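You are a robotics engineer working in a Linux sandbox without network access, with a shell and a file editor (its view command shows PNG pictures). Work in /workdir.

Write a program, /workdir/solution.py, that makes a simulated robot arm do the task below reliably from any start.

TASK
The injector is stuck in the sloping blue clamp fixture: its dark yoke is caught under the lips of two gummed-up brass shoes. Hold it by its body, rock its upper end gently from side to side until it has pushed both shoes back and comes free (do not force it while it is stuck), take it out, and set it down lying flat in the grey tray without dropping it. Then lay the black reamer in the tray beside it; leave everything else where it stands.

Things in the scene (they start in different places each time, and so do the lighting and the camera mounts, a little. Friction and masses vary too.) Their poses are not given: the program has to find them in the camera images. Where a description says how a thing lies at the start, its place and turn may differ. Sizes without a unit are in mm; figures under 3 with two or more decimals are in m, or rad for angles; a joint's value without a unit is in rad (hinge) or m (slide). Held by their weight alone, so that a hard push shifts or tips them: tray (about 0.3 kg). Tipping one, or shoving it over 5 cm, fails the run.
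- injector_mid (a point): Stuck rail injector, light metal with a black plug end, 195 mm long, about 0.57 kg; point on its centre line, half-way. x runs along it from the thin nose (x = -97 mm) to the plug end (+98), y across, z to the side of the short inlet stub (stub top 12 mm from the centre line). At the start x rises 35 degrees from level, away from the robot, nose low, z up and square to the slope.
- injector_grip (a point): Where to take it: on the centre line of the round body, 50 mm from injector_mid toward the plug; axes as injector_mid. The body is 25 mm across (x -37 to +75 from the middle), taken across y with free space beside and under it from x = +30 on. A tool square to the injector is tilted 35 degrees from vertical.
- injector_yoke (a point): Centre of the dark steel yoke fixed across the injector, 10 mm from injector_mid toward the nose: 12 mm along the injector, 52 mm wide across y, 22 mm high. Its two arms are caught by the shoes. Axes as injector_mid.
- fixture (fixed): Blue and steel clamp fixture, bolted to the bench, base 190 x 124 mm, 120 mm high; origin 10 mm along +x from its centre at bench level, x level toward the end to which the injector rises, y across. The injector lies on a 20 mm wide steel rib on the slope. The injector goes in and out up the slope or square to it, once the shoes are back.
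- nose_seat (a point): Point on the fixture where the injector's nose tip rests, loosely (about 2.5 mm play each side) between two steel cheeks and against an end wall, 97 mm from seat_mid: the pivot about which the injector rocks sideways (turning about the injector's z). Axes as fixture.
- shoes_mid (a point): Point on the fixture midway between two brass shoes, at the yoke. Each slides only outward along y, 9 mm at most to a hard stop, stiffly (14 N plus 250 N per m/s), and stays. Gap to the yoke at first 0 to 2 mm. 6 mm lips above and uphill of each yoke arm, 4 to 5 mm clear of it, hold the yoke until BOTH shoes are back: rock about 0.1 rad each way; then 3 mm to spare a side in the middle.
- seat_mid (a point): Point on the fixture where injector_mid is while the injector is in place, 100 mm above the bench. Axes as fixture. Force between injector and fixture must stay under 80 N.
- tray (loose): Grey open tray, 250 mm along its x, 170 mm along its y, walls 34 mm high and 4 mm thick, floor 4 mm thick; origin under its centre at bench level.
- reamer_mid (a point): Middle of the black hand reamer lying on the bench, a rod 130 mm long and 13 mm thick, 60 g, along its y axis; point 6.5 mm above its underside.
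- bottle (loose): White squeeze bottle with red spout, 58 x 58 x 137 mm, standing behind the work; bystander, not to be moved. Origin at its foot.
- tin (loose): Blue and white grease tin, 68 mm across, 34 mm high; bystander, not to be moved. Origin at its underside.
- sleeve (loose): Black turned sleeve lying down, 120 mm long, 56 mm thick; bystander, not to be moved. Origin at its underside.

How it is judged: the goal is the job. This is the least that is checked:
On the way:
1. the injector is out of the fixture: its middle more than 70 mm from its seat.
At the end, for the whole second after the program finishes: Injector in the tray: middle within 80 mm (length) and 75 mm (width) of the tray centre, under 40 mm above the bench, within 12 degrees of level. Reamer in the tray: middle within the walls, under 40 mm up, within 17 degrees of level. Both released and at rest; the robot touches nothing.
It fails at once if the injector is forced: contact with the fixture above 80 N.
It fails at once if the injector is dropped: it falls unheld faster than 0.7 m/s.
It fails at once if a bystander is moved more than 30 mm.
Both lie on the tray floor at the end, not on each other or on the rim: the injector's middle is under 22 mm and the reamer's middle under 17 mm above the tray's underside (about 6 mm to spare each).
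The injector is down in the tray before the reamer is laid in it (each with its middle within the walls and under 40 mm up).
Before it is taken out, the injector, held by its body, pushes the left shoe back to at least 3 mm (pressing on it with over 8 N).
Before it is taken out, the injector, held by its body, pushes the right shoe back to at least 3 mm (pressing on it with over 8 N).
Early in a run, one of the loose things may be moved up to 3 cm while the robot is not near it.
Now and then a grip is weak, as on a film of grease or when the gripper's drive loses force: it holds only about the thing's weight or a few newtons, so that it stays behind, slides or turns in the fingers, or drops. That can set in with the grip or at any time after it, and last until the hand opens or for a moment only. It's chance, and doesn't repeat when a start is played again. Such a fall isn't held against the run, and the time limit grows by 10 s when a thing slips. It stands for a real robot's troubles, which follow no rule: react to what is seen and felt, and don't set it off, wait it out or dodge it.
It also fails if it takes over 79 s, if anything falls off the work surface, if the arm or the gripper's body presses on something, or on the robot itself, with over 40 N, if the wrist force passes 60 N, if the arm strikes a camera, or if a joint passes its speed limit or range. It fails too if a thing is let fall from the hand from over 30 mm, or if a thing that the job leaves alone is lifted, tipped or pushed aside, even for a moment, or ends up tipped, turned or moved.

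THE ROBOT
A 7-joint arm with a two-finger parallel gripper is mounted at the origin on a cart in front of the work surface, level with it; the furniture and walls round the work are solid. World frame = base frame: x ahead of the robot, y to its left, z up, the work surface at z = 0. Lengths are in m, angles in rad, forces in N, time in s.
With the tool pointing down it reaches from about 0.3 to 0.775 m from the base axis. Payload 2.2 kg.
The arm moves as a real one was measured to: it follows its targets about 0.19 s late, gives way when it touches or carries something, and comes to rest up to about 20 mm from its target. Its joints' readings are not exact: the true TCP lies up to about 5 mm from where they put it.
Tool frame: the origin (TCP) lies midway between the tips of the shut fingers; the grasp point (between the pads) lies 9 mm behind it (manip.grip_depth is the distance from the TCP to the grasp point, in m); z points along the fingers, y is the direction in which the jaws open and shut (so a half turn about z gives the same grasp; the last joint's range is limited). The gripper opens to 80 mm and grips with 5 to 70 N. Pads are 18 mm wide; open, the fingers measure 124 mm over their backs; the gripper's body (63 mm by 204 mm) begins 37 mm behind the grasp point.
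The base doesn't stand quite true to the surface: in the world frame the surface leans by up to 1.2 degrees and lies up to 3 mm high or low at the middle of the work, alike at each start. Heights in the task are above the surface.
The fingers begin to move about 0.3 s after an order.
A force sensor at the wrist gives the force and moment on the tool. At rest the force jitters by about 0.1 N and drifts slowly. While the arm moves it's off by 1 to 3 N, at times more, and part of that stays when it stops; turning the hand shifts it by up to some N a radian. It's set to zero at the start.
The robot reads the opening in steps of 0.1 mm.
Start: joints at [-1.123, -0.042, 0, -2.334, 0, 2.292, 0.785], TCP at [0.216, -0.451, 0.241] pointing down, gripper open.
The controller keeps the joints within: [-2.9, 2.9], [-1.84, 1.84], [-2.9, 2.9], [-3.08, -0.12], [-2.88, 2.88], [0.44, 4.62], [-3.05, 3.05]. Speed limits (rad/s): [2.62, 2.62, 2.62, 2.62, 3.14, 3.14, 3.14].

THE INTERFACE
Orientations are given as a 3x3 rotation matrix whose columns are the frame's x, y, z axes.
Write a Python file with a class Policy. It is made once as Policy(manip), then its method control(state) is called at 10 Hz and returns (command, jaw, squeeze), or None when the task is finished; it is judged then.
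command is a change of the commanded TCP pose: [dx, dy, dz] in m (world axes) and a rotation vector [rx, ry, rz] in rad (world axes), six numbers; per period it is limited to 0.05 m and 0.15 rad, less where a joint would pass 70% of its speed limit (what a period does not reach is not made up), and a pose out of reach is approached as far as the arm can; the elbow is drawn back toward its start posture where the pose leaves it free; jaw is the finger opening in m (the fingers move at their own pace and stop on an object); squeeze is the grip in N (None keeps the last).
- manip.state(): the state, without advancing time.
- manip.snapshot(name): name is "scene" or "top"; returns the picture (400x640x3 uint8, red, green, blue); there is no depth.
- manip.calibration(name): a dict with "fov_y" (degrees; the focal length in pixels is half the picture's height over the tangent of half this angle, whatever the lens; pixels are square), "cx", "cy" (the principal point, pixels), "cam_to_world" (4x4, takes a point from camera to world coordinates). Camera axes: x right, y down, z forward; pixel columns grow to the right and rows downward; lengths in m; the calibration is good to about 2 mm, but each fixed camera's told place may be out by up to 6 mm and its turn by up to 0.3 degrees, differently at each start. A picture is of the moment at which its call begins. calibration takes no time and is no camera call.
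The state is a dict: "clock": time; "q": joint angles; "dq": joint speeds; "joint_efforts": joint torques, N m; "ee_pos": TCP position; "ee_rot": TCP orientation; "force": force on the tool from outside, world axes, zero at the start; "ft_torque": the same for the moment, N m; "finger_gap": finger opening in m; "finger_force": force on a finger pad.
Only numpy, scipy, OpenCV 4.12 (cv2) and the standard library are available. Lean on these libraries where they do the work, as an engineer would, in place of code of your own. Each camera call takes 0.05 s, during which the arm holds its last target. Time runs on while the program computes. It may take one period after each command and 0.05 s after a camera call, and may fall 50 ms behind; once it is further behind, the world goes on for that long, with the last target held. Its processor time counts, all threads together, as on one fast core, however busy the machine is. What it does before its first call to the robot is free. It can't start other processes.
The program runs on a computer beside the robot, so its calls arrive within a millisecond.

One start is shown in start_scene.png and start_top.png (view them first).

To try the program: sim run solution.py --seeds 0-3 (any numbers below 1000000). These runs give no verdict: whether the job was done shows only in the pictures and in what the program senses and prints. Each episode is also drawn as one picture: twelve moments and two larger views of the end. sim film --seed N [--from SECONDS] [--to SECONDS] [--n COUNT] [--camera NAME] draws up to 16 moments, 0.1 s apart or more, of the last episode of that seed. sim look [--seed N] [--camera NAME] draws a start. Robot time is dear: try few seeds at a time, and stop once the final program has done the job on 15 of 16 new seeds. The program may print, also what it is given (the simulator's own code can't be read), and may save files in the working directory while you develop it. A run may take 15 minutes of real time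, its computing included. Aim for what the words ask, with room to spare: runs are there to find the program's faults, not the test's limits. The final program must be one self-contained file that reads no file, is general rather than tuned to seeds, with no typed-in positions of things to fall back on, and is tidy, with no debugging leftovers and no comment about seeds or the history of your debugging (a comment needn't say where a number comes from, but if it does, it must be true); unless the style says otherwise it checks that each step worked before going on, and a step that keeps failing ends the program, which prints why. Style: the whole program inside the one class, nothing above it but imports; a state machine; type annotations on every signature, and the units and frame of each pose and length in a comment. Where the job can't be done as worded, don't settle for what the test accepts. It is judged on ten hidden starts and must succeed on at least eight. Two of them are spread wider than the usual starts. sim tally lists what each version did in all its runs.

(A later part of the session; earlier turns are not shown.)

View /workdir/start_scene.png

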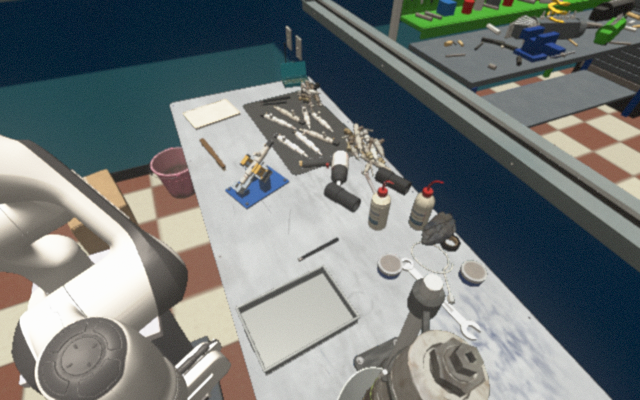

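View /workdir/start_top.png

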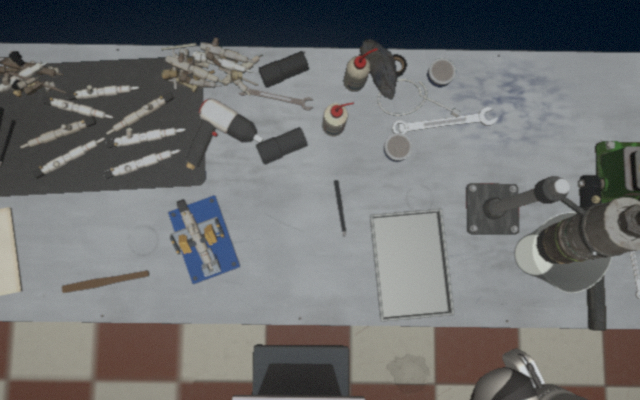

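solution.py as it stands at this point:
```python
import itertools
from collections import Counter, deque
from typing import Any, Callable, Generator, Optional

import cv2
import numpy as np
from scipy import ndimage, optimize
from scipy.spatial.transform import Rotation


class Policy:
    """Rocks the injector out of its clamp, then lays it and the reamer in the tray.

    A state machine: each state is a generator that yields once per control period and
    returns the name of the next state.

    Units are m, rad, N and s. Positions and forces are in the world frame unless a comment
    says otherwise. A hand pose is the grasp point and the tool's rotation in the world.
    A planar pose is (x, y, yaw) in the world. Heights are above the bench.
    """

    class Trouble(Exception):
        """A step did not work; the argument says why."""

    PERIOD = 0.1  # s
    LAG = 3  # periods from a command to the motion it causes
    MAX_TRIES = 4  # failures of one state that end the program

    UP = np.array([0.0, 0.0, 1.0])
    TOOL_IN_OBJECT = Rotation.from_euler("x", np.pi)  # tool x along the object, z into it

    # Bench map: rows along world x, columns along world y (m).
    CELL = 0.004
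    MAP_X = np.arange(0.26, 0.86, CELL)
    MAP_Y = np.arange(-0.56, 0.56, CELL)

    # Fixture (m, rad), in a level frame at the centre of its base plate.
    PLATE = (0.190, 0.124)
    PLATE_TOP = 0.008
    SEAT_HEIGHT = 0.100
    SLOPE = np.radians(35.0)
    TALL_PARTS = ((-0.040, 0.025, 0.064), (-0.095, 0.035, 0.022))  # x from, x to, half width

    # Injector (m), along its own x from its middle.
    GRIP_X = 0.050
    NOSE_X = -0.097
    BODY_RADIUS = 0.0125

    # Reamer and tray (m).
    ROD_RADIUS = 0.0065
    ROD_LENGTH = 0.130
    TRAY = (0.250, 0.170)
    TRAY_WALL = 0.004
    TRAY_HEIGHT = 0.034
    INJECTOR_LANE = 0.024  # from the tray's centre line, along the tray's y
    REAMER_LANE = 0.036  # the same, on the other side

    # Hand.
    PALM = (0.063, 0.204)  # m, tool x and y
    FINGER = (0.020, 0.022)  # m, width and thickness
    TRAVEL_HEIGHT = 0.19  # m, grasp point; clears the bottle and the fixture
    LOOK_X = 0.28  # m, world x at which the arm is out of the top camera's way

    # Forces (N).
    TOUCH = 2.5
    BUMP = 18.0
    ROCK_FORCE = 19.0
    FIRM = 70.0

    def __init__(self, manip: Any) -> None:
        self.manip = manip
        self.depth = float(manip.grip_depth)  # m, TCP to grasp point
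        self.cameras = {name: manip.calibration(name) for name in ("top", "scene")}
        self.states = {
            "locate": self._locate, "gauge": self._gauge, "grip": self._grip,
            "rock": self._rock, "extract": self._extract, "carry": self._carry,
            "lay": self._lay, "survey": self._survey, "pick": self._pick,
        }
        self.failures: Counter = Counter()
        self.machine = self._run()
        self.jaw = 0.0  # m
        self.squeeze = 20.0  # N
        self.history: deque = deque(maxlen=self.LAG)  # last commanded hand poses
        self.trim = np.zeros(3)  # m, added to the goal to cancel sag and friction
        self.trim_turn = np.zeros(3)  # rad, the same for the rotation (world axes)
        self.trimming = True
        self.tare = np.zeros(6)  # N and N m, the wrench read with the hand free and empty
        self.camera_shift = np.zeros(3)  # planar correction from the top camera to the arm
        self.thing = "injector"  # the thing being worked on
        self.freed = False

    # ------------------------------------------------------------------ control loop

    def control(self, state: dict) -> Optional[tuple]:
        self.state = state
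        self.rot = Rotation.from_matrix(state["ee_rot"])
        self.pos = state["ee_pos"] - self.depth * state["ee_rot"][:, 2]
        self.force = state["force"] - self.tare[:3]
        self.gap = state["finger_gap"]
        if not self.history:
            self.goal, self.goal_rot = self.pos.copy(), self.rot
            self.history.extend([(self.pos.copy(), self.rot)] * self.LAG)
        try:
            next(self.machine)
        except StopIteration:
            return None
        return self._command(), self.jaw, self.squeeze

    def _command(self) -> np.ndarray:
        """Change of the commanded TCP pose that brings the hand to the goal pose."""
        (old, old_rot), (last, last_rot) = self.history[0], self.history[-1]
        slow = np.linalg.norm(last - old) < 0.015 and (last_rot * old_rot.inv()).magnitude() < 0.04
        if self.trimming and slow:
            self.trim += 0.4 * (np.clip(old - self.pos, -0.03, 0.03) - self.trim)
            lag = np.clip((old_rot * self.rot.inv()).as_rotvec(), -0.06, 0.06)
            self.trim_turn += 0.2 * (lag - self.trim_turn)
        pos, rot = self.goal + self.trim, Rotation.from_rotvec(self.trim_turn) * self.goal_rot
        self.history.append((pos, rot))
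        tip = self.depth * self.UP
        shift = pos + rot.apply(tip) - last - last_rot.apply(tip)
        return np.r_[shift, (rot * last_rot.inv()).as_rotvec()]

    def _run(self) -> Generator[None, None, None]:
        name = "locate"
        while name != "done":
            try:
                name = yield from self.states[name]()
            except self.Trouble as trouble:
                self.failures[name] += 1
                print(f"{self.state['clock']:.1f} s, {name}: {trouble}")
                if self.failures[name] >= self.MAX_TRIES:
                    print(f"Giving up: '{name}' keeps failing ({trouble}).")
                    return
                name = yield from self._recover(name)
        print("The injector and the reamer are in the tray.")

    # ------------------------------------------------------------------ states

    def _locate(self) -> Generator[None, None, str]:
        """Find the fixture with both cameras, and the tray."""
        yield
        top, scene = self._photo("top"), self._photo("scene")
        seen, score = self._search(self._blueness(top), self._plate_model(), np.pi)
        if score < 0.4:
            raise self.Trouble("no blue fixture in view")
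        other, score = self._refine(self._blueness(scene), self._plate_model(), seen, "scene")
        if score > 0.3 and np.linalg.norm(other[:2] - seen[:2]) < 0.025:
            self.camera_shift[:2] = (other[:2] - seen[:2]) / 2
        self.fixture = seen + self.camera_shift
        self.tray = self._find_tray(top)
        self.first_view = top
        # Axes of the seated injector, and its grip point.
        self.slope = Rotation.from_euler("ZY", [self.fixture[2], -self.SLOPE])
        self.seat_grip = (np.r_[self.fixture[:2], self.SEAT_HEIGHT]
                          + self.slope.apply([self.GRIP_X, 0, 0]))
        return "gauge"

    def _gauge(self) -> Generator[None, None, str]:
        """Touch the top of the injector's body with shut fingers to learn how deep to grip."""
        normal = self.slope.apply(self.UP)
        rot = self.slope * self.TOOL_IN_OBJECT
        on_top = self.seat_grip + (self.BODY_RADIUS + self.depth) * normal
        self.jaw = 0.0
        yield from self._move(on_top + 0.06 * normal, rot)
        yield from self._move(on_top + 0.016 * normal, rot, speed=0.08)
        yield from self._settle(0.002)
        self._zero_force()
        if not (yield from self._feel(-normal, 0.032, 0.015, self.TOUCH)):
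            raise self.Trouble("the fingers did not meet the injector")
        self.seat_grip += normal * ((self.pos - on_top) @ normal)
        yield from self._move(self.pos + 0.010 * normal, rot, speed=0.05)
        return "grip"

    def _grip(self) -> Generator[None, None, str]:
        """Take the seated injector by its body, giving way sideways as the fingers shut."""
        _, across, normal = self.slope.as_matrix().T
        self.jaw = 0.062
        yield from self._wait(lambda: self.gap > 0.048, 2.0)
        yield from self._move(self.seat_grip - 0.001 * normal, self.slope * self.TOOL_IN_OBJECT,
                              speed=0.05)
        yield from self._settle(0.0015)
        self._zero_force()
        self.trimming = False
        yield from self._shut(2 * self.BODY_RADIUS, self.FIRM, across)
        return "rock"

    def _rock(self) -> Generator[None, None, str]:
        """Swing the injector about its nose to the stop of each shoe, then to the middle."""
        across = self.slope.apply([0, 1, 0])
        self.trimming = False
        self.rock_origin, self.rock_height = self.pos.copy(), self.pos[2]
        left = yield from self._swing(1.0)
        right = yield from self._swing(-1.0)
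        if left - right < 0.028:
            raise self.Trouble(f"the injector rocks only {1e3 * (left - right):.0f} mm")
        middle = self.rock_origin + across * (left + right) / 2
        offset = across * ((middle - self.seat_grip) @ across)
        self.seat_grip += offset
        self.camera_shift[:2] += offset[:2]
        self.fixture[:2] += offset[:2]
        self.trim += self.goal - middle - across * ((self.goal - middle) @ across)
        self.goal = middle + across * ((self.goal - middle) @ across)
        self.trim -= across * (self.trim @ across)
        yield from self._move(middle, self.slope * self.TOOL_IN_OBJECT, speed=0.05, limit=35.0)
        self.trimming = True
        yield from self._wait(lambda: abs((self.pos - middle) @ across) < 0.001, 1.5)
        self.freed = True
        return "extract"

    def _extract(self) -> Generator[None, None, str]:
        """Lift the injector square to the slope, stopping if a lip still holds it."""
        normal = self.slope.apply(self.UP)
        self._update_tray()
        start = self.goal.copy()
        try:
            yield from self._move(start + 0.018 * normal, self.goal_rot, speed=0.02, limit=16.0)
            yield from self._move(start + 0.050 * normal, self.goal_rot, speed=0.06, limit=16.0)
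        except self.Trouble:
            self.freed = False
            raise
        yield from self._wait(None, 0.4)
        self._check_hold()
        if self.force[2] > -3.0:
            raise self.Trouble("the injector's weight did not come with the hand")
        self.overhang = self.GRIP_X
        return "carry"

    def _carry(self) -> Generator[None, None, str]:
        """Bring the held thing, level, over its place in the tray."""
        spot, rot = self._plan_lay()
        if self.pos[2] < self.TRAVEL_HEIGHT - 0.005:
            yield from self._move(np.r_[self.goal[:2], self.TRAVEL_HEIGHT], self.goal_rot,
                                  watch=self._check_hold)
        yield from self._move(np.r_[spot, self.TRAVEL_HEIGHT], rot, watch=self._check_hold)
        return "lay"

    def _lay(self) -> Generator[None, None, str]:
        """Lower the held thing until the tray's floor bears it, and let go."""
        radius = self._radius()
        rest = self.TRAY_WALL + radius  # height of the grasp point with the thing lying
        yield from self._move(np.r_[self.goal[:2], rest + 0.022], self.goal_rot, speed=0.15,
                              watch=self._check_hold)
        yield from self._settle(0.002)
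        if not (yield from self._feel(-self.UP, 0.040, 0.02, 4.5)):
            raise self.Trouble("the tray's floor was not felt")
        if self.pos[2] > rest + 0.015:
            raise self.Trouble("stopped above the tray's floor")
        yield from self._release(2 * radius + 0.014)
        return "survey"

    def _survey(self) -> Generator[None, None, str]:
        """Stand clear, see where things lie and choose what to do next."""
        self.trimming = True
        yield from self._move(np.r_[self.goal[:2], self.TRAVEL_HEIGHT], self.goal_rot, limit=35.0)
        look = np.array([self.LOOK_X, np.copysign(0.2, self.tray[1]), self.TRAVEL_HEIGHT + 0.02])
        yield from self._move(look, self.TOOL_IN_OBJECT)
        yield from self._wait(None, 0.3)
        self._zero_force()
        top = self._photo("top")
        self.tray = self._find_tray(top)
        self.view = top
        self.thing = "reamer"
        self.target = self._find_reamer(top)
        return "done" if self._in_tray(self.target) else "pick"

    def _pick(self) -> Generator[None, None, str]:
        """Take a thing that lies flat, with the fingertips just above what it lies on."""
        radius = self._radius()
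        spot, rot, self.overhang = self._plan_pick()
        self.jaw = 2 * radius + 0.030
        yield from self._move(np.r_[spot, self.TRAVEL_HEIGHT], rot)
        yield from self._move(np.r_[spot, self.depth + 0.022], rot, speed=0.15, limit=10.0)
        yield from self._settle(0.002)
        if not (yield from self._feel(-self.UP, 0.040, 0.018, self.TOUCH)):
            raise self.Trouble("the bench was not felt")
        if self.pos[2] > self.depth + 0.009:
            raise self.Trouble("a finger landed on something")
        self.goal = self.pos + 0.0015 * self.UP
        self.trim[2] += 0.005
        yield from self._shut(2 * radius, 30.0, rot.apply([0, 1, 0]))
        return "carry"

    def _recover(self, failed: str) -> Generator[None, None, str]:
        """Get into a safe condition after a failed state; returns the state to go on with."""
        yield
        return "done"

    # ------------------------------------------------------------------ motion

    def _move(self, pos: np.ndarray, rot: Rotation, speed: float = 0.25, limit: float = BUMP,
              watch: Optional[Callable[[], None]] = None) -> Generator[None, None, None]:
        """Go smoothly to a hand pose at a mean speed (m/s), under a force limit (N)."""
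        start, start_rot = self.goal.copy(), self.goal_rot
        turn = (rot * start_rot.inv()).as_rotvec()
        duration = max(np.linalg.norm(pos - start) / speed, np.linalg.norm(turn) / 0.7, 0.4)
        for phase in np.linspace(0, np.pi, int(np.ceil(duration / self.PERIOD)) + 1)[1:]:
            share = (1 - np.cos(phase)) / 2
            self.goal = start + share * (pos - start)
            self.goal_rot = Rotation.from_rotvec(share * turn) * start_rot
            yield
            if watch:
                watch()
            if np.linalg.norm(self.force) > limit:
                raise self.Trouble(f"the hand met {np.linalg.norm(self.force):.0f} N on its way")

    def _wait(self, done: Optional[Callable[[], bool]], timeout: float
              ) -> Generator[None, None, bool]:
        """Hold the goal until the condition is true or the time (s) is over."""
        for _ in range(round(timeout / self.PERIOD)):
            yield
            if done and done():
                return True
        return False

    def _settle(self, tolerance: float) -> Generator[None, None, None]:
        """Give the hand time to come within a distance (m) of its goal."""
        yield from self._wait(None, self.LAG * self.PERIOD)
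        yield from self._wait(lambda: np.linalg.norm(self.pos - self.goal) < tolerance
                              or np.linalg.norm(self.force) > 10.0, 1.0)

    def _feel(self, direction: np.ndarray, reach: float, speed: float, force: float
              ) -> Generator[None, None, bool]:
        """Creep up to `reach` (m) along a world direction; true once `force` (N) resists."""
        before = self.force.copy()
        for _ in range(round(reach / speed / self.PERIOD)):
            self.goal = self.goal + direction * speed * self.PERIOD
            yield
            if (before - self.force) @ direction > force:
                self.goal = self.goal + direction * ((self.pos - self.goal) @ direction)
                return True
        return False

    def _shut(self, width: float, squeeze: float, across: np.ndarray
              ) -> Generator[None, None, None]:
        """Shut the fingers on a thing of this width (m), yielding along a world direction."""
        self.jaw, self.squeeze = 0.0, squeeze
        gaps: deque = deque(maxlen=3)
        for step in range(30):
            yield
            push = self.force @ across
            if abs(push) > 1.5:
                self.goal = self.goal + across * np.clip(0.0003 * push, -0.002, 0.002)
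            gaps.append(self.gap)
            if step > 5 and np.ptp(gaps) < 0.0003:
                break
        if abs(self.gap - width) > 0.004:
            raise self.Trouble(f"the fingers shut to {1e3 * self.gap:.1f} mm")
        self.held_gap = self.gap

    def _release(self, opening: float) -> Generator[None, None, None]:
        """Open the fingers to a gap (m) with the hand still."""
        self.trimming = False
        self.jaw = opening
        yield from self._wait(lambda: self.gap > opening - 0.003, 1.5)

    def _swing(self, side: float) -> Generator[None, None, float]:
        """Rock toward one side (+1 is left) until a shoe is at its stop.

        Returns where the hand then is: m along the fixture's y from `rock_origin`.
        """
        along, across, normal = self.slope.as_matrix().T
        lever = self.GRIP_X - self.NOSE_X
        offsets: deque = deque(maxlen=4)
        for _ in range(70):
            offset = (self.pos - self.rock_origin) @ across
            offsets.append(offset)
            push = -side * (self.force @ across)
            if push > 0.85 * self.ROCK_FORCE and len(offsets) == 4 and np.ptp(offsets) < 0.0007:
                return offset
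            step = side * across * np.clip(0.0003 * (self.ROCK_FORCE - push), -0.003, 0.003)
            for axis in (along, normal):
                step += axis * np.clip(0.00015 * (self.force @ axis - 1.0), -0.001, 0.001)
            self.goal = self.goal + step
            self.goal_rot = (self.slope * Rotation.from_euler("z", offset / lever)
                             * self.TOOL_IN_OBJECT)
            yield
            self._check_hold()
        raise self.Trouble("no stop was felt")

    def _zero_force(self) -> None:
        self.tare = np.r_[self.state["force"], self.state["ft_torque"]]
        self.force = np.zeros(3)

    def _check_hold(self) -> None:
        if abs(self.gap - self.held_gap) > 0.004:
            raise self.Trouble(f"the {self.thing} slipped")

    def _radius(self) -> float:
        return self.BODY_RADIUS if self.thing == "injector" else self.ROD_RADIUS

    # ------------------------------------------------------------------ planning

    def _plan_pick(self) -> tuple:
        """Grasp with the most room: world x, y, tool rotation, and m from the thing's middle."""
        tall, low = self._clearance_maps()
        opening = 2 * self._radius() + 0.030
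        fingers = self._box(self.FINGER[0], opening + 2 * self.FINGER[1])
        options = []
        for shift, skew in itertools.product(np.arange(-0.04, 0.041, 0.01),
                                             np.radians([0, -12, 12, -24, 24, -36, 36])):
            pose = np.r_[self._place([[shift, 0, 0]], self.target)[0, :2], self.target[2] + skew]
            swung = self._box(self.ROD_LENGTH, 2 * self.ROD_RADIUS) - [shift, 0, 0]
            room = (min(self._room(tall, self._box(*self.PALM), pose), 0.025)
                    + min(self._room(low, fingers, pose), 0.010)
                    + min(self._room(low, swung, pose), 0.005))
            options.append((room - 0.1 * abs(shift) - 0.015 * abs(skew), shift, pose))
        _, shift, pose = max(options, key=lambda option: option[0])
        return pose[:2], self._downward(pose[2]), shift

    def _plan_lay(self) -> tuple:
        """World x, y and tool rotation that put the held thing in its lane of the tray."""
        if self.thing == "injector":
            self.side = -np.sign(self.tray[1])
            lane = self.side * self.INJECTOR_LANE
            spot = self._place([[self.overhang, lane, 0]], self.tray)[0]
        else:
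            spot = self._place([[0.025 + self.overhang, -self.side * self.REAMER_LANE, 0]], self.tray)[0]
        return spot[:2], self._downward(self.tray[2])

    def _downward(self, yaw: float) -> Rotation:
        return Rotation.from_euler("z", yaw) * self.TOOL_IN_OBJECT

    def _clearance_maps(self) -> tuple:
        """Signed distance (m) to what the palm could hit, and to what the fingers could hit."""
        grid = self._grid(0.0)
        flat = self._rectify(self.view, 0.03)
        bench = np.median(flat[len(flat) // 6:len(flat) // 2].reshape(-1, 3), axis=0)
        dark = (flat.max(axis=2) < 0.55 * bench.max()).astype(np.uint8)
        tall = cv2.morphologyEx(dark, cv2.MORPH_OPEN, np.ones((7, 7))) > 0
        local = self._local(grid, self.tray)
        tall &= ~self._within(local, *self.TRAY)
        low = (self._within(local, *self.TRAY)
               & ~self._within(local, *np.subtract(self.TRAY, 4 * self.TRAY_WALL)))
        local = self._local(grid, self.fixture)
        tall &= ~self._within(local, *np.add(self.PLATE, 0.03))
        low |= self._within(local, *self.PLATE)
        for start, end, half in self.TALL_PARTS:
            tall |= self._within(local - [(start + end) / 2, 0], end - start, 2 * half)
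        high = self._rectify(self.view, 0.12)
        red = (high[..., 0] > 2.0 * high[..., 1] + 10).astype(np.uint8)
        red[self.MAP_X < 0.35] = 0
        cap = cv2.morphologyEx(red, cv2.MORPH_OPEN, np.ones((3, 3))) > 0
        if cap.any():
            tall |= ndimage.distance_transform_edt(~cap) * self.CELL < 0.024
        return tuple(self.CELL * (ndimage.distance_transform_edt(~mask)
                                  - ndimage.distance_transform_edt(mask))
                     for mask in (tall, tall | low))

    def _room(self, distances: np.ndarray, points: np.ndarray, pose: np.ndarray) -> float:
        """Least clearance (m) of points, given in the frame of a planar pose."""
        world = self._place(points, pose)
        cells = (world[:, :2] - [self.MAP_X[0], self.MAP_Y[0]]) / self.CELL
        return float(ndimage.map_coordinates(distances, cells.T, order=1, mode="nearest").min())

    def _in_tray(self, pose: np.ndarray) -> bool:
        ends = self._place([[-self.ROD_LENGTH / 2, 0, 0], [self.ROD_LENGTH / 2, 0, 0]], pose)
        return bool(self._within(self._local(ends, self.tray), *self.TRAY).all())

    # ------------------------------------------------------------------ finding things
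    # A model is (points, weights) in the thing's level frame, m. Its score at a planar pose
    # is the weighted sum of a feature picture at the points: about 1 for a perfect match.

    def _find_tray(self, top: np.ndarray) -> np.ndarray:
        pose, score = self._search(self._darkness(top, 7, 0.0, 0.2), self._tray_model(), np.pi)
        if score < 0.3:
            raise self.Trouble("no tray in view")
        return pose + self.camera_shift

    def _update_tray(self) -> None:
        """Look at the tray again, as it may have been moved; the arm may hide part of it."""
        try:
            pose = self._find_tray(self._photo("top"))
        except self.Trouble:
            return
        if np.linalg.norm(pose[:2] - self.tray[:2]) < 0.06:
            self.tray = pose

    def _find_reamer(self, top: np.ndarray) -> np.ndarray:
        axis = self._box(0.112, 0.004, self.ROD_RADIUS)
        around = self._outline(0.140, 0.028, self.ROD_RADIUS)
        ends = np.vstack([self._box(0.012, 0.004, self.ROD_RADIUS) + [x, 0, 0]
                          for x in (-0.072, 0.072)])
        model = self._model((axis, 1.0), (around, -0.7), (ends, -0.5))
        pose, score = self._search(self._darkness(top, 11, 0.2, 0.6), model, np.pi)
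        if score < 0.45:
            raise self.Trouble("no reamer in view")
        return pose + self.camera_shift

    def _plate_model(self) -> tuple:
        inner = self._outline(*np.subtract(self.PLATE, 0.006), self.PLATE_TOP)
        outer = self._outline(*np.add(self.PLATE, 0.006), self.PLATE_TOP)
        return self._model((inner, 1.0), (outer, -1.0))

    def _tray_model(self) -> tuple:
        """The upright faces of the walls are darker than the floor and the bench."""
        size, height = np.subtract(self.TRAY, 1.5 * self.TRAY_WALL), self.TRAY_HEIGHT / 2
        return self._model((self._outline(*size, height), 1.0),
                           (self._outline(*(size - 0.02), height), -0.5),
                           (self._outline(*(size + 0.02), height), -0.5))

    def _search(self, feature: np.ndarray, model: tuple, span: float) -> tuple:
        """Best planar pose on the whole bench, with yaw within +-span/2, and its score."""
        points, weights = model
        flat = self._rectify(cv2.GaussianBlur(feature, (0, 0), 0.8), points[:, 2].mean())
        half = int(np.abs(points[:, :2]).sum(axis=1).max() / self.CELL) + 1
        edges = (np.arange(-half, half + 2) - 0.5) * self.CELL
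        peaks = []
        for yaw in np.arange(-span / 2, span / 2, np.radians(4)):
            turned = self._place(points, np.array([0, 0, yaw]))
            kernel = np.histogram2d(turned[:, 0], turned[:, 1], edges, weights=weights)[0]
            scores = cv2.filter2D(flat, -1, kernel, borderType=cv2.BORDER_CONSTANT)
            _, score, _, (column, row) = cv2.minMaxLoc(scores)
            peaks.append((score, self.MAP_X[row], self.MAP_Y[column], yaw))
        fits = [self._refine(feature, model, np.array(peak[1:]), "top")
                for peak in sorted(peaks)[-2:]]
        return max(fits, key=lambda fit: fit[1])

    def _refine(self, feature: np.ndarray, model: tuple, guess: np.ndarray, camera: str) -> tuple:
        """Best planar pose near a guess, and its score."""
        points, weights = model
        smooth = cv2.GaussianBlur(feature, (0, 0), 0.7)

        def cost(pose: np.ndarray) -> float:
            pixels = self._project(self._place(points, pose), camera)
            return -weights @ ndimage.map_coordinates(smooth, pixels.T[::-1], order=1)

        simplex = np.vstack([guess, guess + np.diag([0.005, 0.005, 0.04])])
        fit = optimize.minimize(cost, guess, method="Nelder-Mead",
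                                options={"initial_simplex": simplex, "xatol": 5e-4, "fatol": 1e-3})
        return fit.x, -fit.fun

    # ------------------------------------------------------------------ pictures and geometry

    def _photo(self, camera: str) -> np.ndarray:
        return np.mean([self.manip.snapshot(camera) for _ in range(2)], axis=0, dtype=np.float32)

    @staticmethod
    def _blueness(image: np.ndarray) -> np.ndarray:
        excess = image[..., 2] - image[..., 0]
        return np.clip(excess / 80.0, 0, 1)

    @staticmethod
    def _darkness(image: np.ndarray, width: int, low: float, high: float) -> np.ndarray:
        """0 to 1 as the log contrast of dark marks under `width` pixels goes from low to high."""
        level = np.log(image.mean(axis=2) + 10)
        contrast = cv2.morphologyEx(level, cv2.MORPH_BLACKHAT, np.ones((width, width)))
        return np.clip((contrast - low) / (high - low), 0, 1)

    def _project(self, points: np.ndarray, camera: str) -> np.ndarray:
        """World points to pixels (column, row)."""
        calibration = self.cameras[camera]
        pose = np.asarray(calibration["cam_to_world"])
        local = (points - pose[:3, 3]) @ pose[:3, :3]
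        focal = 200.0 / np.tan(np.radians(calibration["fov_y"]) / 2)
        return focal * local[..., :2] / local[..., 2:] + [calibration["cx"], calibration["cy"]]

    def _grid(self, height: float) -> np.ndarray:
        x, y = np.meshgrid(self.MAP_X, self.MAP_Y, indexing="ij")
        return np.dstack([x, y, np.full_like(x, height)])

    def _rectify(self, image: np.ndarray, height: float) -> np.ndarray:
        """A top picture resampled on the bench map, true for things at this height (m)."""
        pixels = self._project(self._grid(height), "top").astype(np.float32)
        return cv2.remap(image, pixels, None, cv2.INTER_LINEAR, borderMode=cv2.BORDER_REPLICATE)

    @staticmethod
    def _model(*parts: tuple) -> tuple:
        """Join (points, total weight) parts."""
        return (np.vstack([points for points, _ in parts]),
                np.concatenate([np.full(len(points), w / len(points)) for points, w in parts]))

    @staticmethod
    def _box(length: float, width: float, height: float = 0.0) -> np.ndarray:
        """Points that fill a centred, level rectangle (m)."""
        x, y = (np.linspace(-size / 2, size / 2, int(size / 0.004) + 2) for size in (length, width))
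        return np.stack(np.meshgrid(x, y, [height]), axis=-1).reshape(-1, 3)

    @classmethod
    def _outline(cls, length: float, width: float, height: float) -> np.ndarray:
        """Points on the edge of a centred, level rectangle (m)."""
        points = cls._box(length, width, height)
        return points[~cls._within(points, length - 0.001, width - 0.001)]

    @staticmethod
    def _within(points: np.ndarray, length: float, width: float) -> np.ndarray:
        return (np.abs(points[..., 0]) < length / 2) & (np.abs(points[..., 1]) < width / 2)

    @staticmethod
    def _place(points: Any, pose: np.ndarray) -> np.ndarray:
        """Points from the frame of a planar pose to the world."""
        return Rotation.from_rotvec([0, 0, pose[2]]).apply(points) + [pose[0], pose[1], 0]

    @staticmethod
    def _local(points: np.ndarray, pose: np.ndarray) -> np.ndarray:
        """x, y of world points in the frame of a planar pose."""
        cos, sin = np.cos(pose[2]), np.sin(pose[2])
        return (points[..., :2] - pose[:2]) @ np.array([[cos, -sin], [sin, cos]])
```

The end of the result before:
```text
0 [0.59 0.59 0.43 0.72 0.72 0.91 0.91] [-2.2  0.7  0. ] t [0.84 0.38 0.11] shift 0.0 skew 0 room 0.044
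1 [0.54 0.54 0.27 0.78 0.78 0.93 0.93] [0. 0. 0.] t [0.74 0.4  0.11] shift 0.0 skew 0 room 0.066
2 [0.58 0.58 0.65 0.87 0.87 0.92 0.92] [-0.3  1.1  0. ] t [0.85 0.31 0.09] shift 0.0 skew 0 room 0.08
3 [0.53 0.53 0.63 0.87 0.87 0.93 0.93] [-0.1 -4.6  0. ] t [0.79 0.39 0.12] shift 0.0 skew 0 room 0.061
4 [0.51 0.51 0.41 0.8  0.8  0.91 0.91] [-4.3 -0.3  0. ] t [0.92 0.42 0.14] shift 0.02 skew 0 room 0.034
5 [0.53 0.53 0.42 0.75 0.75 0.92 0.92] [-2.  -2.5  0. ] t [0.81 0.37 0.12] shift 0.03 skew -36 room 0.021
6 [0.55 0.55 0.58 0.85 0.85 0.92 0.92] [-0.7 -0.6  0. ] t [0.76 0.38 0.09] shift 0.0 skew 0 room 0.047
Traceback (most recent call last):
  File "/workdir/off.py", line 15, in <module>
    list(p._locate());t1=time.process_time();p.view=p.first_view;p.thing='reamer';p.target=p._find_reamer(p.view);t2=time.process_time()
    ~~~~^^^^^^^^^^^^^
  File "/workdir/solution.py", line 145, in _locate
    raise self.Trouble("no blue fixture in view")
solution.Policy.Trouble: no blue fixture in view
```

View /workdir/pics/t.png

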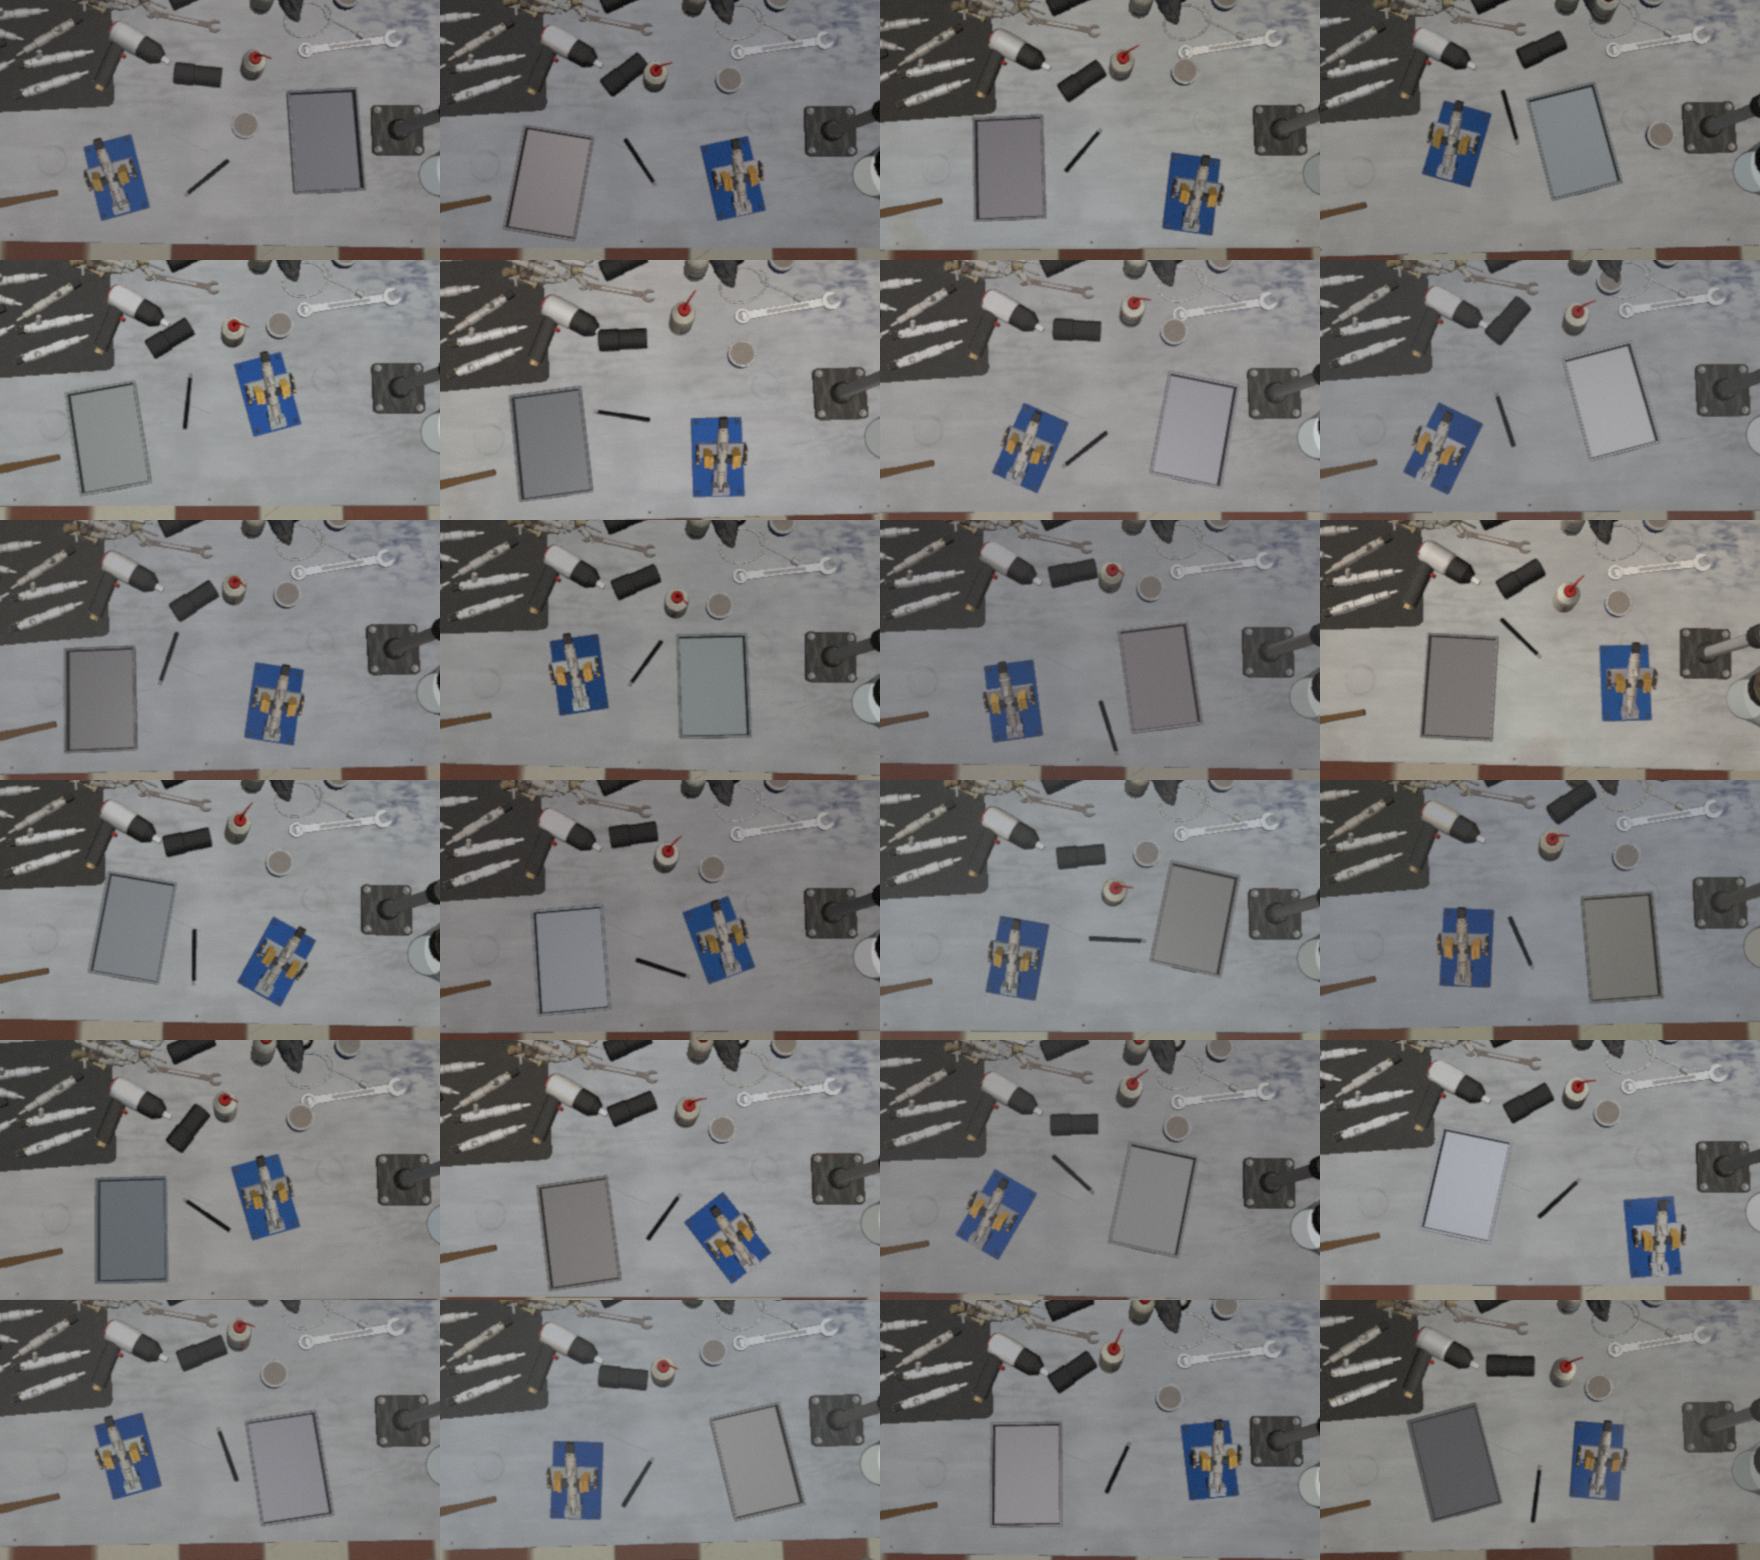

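```bash
cd /workdir; python3 - <<'E'
s=open('solution.py').read()
s=s.replace('''    @staticmethod
    def _blueness(image: np.ndarray) -> np.ndarray:
        excess = image[..., 2] - image[..., 0]
        return np.clip(excess / 80.0, 0, 1)
''','''    def _blueness(self, image: np.ndarray, camera: str) -> np.ndarray:
        """0 for the colour of the bench, 1 for the bluest thing on it."""
        excess = image[..., 2] - image[..., 0]
        grey, blue = np.percentile(self._rectify(excess, 0.0, camera), [50, 99.3])
        return np.clip((excess - grey) / max(blue - grey, 25.0), 0, 1).astype(np.float32)
''')
s=s.replace('self._blueness(top)','self._blueness(top, "top")').replace('''self._refine(self._blueness(scene), self._plate_model(), seen, "scene")''','''self._refine(self._blueness(scene, "scene"), self._plate_model(),
                                    seen, "scene", 0.016)''')
s=s.replace('''height: float) -> np.ndarray:
        """A top picture resampled''','''height: float, camera: str = "top") -> np.ndarray:
        """A picture resampled''').replace('self._grid(height), "top")','self._grid(height), camera)')
s=s.replace('''guess: np.ndarray, camera: str) -> tuple:
        """Best planar pose near a guess, and its score."""''','''guess: np.ndarray, camera: str,
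                doubt: float = 0.0) -> tuple:
        """Best planar pose near a guess that may be out by `doubt` (m), and its score."""''')
s=s.replace('''        simplex = np.vstack''','''        steps = np.arange(-doubt, doubt + 0.001, self.CELL)
        guess = min((guess + [dx, dy, 0] for dx in steps for dy in steps), key=cost)
        simplex = np.vstack''')
s=s.replace("np.radians(4)","np.radians(5)").replace("cv2.filter2D(flat, -1, kernel, b","cv2.filter2D(flat, -1, np.float32(kernel), b")
s=s.replace("np.abs(points[:, :2]).sum(axis=1).max()","np.linalg.norm(points[:, :2], axis=1).max()")
open('solution.py','w').write(s)
E
OMP_NUM_THREADS=1 python3 off.py
```

View /workdir/pics/t.png

```text
0 [0.5  0.5  0.38 0.38 0.72 0.91 0.91] [-2.2  1.1  0. ] t [0.54 0.29 0.1 ] shift 0.0 skew 0 room 0.044
1 [0.49 0.49 0.53 0.78 0.78 0.93 0.93] [ 3.3 -5.6  0. ] t [0.57 0.28 0.11] shift 0.0 skew 0 room 0.067
2 [0.51 0.51 0.55 0.87 0.87 0.92 0.92] [-0.3  1.5  0. ] t [0.64 0.31 0.12] shift 0.0 skew 0 room 0.08
3 [0.52 0.52 0.55 0.37 0.87 0.93 0.93] [-0.1 -4.3  0. ] t [0.62 0.3  0.1 ] shift 0.0 skew 0 room 0.061
4 [0.51 0.51 0.34 0.8  0.8  0.91 0.91] [-4.2  0.2  0. ] t [0.59 0.29 0.09] shift 0.02 skew 0 room 0.033
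5 [0.53 0.53 0.36 0.75 0.75 0.92 0.92] [-2. -2.  0.] t [0.53 0.25 0.09] shift 0.03 skew -36 room 0.021
6 [0.54 0.54 0.51 0.85 0.85 0.92 0.92] [-0.7 -0.4  0. ] t [0.54 0.27 0.1 ] shift 0.0 skew 0 room 0.047
7 [0.54 0.54 0.37 0.76 0.76 0.93 0.93] [1.1 3.6 0. ] t [0.56 0.3  0.11] shift 0.0 skew 0 room 0.047
8 [0.5  0.5  0.36 0.83 0.83 0.93 0.93] [ 2.7 -2.5  0. ] t [0.65 0.3  0.1 ] shift 0.0 skew 0 room 0.079
9 [0.49 0.49 0.57 0.38 0.8  0.93 0.93] [ 1.2 -0.3  0. ] t [0.63 0.3  0.1 ] shift 0.0 skew 0 room 0.108
10 [0.53 0.53 0.55 0.64 0.64 0.93 0.93] [-4.8 -0.1  0. ] t [0.64 0.32 0.11] shift 0.01 skew 36 room 0.032
11 [0.53 0.53 0.34 0.37 0.65 0.93 0.93] [-0.1 -3.   0. ] t [0.64 0.27 0.09] shift 0.0 skew 0 room 0.035
12 [0.53 0.53 0.35 0.37 0.78 0.93 0.93] [5.2 0.2 0. ] t [0.63 0.32 0.11] shift 0.0 skew 0 room 0.087
13 [0.5  0.5  0.55 0.86 0.86 0.92 0.92] [-3.  -1.8  0. ] t [0.63 0.32 0.1 ] shift 0.0 skew 0 room 0.09
14 [0.46 0.46 0.48 0.79 0.79 0.92 0.92] [-0.  -5.4  0. ] t [0.61 0.31 0.12] shift 0.0 skew 0 room 0.046
15 [0.53 0.53 0.34 0.81 0.81 0.92 0.92] [-1.7 -2.2  0. ] t [0.63 0.28 0.09] shift 0.04 skew 0 room 0.024
16 [0.55 0.55 0.5  0.81 0.81 0.92 0.92] [2.2 3.2 0. ] t [0.49 0.25 0.08] shift 0.0 skew 0 room 0.031
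17 [0.52 0.52 0.55 0.8  0.8  0.93 0.93] [-0.  -1.8  0. ] t [0.58 0.26 0.1 ] shift 0.0 skew 0 room 0.055
18 [0.55 0.55 0.37 0.8  0.8  0.93 0.93] [-0.6 -3.7  0. ] t [0.57 0.21 0.08] shift 0.0 skew 0 room 0.025
19 [0.56 0.56 0.35 0.66 0.66 0.93 0.93] [-1.9 -5.4  0. ] t [0.62 0.29 0.1 ] shift 0.03 skew 0 room 0.026
20 [0.51 0.51 0.47 0.85 0.85 0.92 0.92] [-5.6 -5.2  0. ] t [0.66 0.26 0.1 ] shift 0.0 skew 0 room 0.068
21 [0.54 0.54 0.35 0.85 0.85 0.92 0.92] [-0.7 -6.4  0. ] t [0.61 0.26 0.09] shift 0.0 skew 0 room 0.034
22 [0.52 0.52 0.35 0.62 0.62 0.94 0.94] [ 3.2 -4.6  0. ] t [0.63 0.31 0.12] shift 0.0 skew 0 room 0.07
23 [0.53 0.53 0.55 0.66 0.66 0.89 0.92] [-0.2  1.   0. ] t [0.67 0.26 0.1 ] shift 0.0 skew 0 room 0.015
24 [0.54 0.54 0.48 0.79 0.79 0.93 0.93] [-2.1  0.1  0. ] t [0.59 0.3  0.1 ] shift 0.0 skew 0 room 0.031
25 [0.53 0.53 0.54 0.37 0.74 0.92 0.92] [-1.9 -7.6  0. ] t [0.65 0.28 0.1 ] shift 0.01 skew 0 room 0.028
26 [0.53 0.53 0.35 0.76 0.76 0.92 0.92] [ 0.5 -6.5  0. ] t [0.65 0.28 0.1 ] shift 0.0 skew 0 room 0.083
27 [0.51 0.51 0.37 0.83 0.83 0.93 0.93] [ 2.7 -1.3  0. ] t [0.53 0.25 0.09] shift -0.04 skew 24 room 0.021
28 [0.55 0.55 0.51 0.81 0.81 0.92 0.92] [ 1.2 -2.8  0. ] t [0.53 0.23 0.09] shift 0.03 skew 0 room 0.034
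29 [0.51 0.51 0.53 0.82 0.82 0.92 0.92] [ 3.6 -4.   0. ] t [0.53 0.28 0.1 ] shift -0.03 skew -12 room 0.024
30 [0.56 0.56 0.35 0.72 0.72 0.9  0.9 ] [-3.3 -1.4  0. ] t [0.65 0.25 0.1 ] shift -0.03 skew 0 room 0.025
31 [0.51 0.51 0.58 0.57 0.57 0.94 0.94] [ 1.  -4.1  0. ] t [0.64 0.3  0.11] shift 0.0 skew 0 room 0.073
32 [0.55 0.55 0.35 0.85 0.85 0.91 0.91] [-4.5 -2.5  0. ] t [0.68 0.3  0.1 ] shift 0.0 skew 0 room 0.073
33 [0.51 0.51 0.35 0.86 0.86 0.92 0.92] [0.4 1.9 0. ] t [0.62 0.32 0.12] shift 0.04 skew 0 room 0.026
34 [0.52 0.52 0.55 0.8  0.8  0.92 0.92] [-2.8  1.4  0. ] t [0.67 0.32 0.13] shift 0.0 skew 0 room 0.066
35 [0.53 0.53 0.54 0.69 0.69 0.92 0.92] [0.9 0.8 0. ] t [0.64 0.3  0.1 ] shift -0.03 skew 0 room 0.026
```

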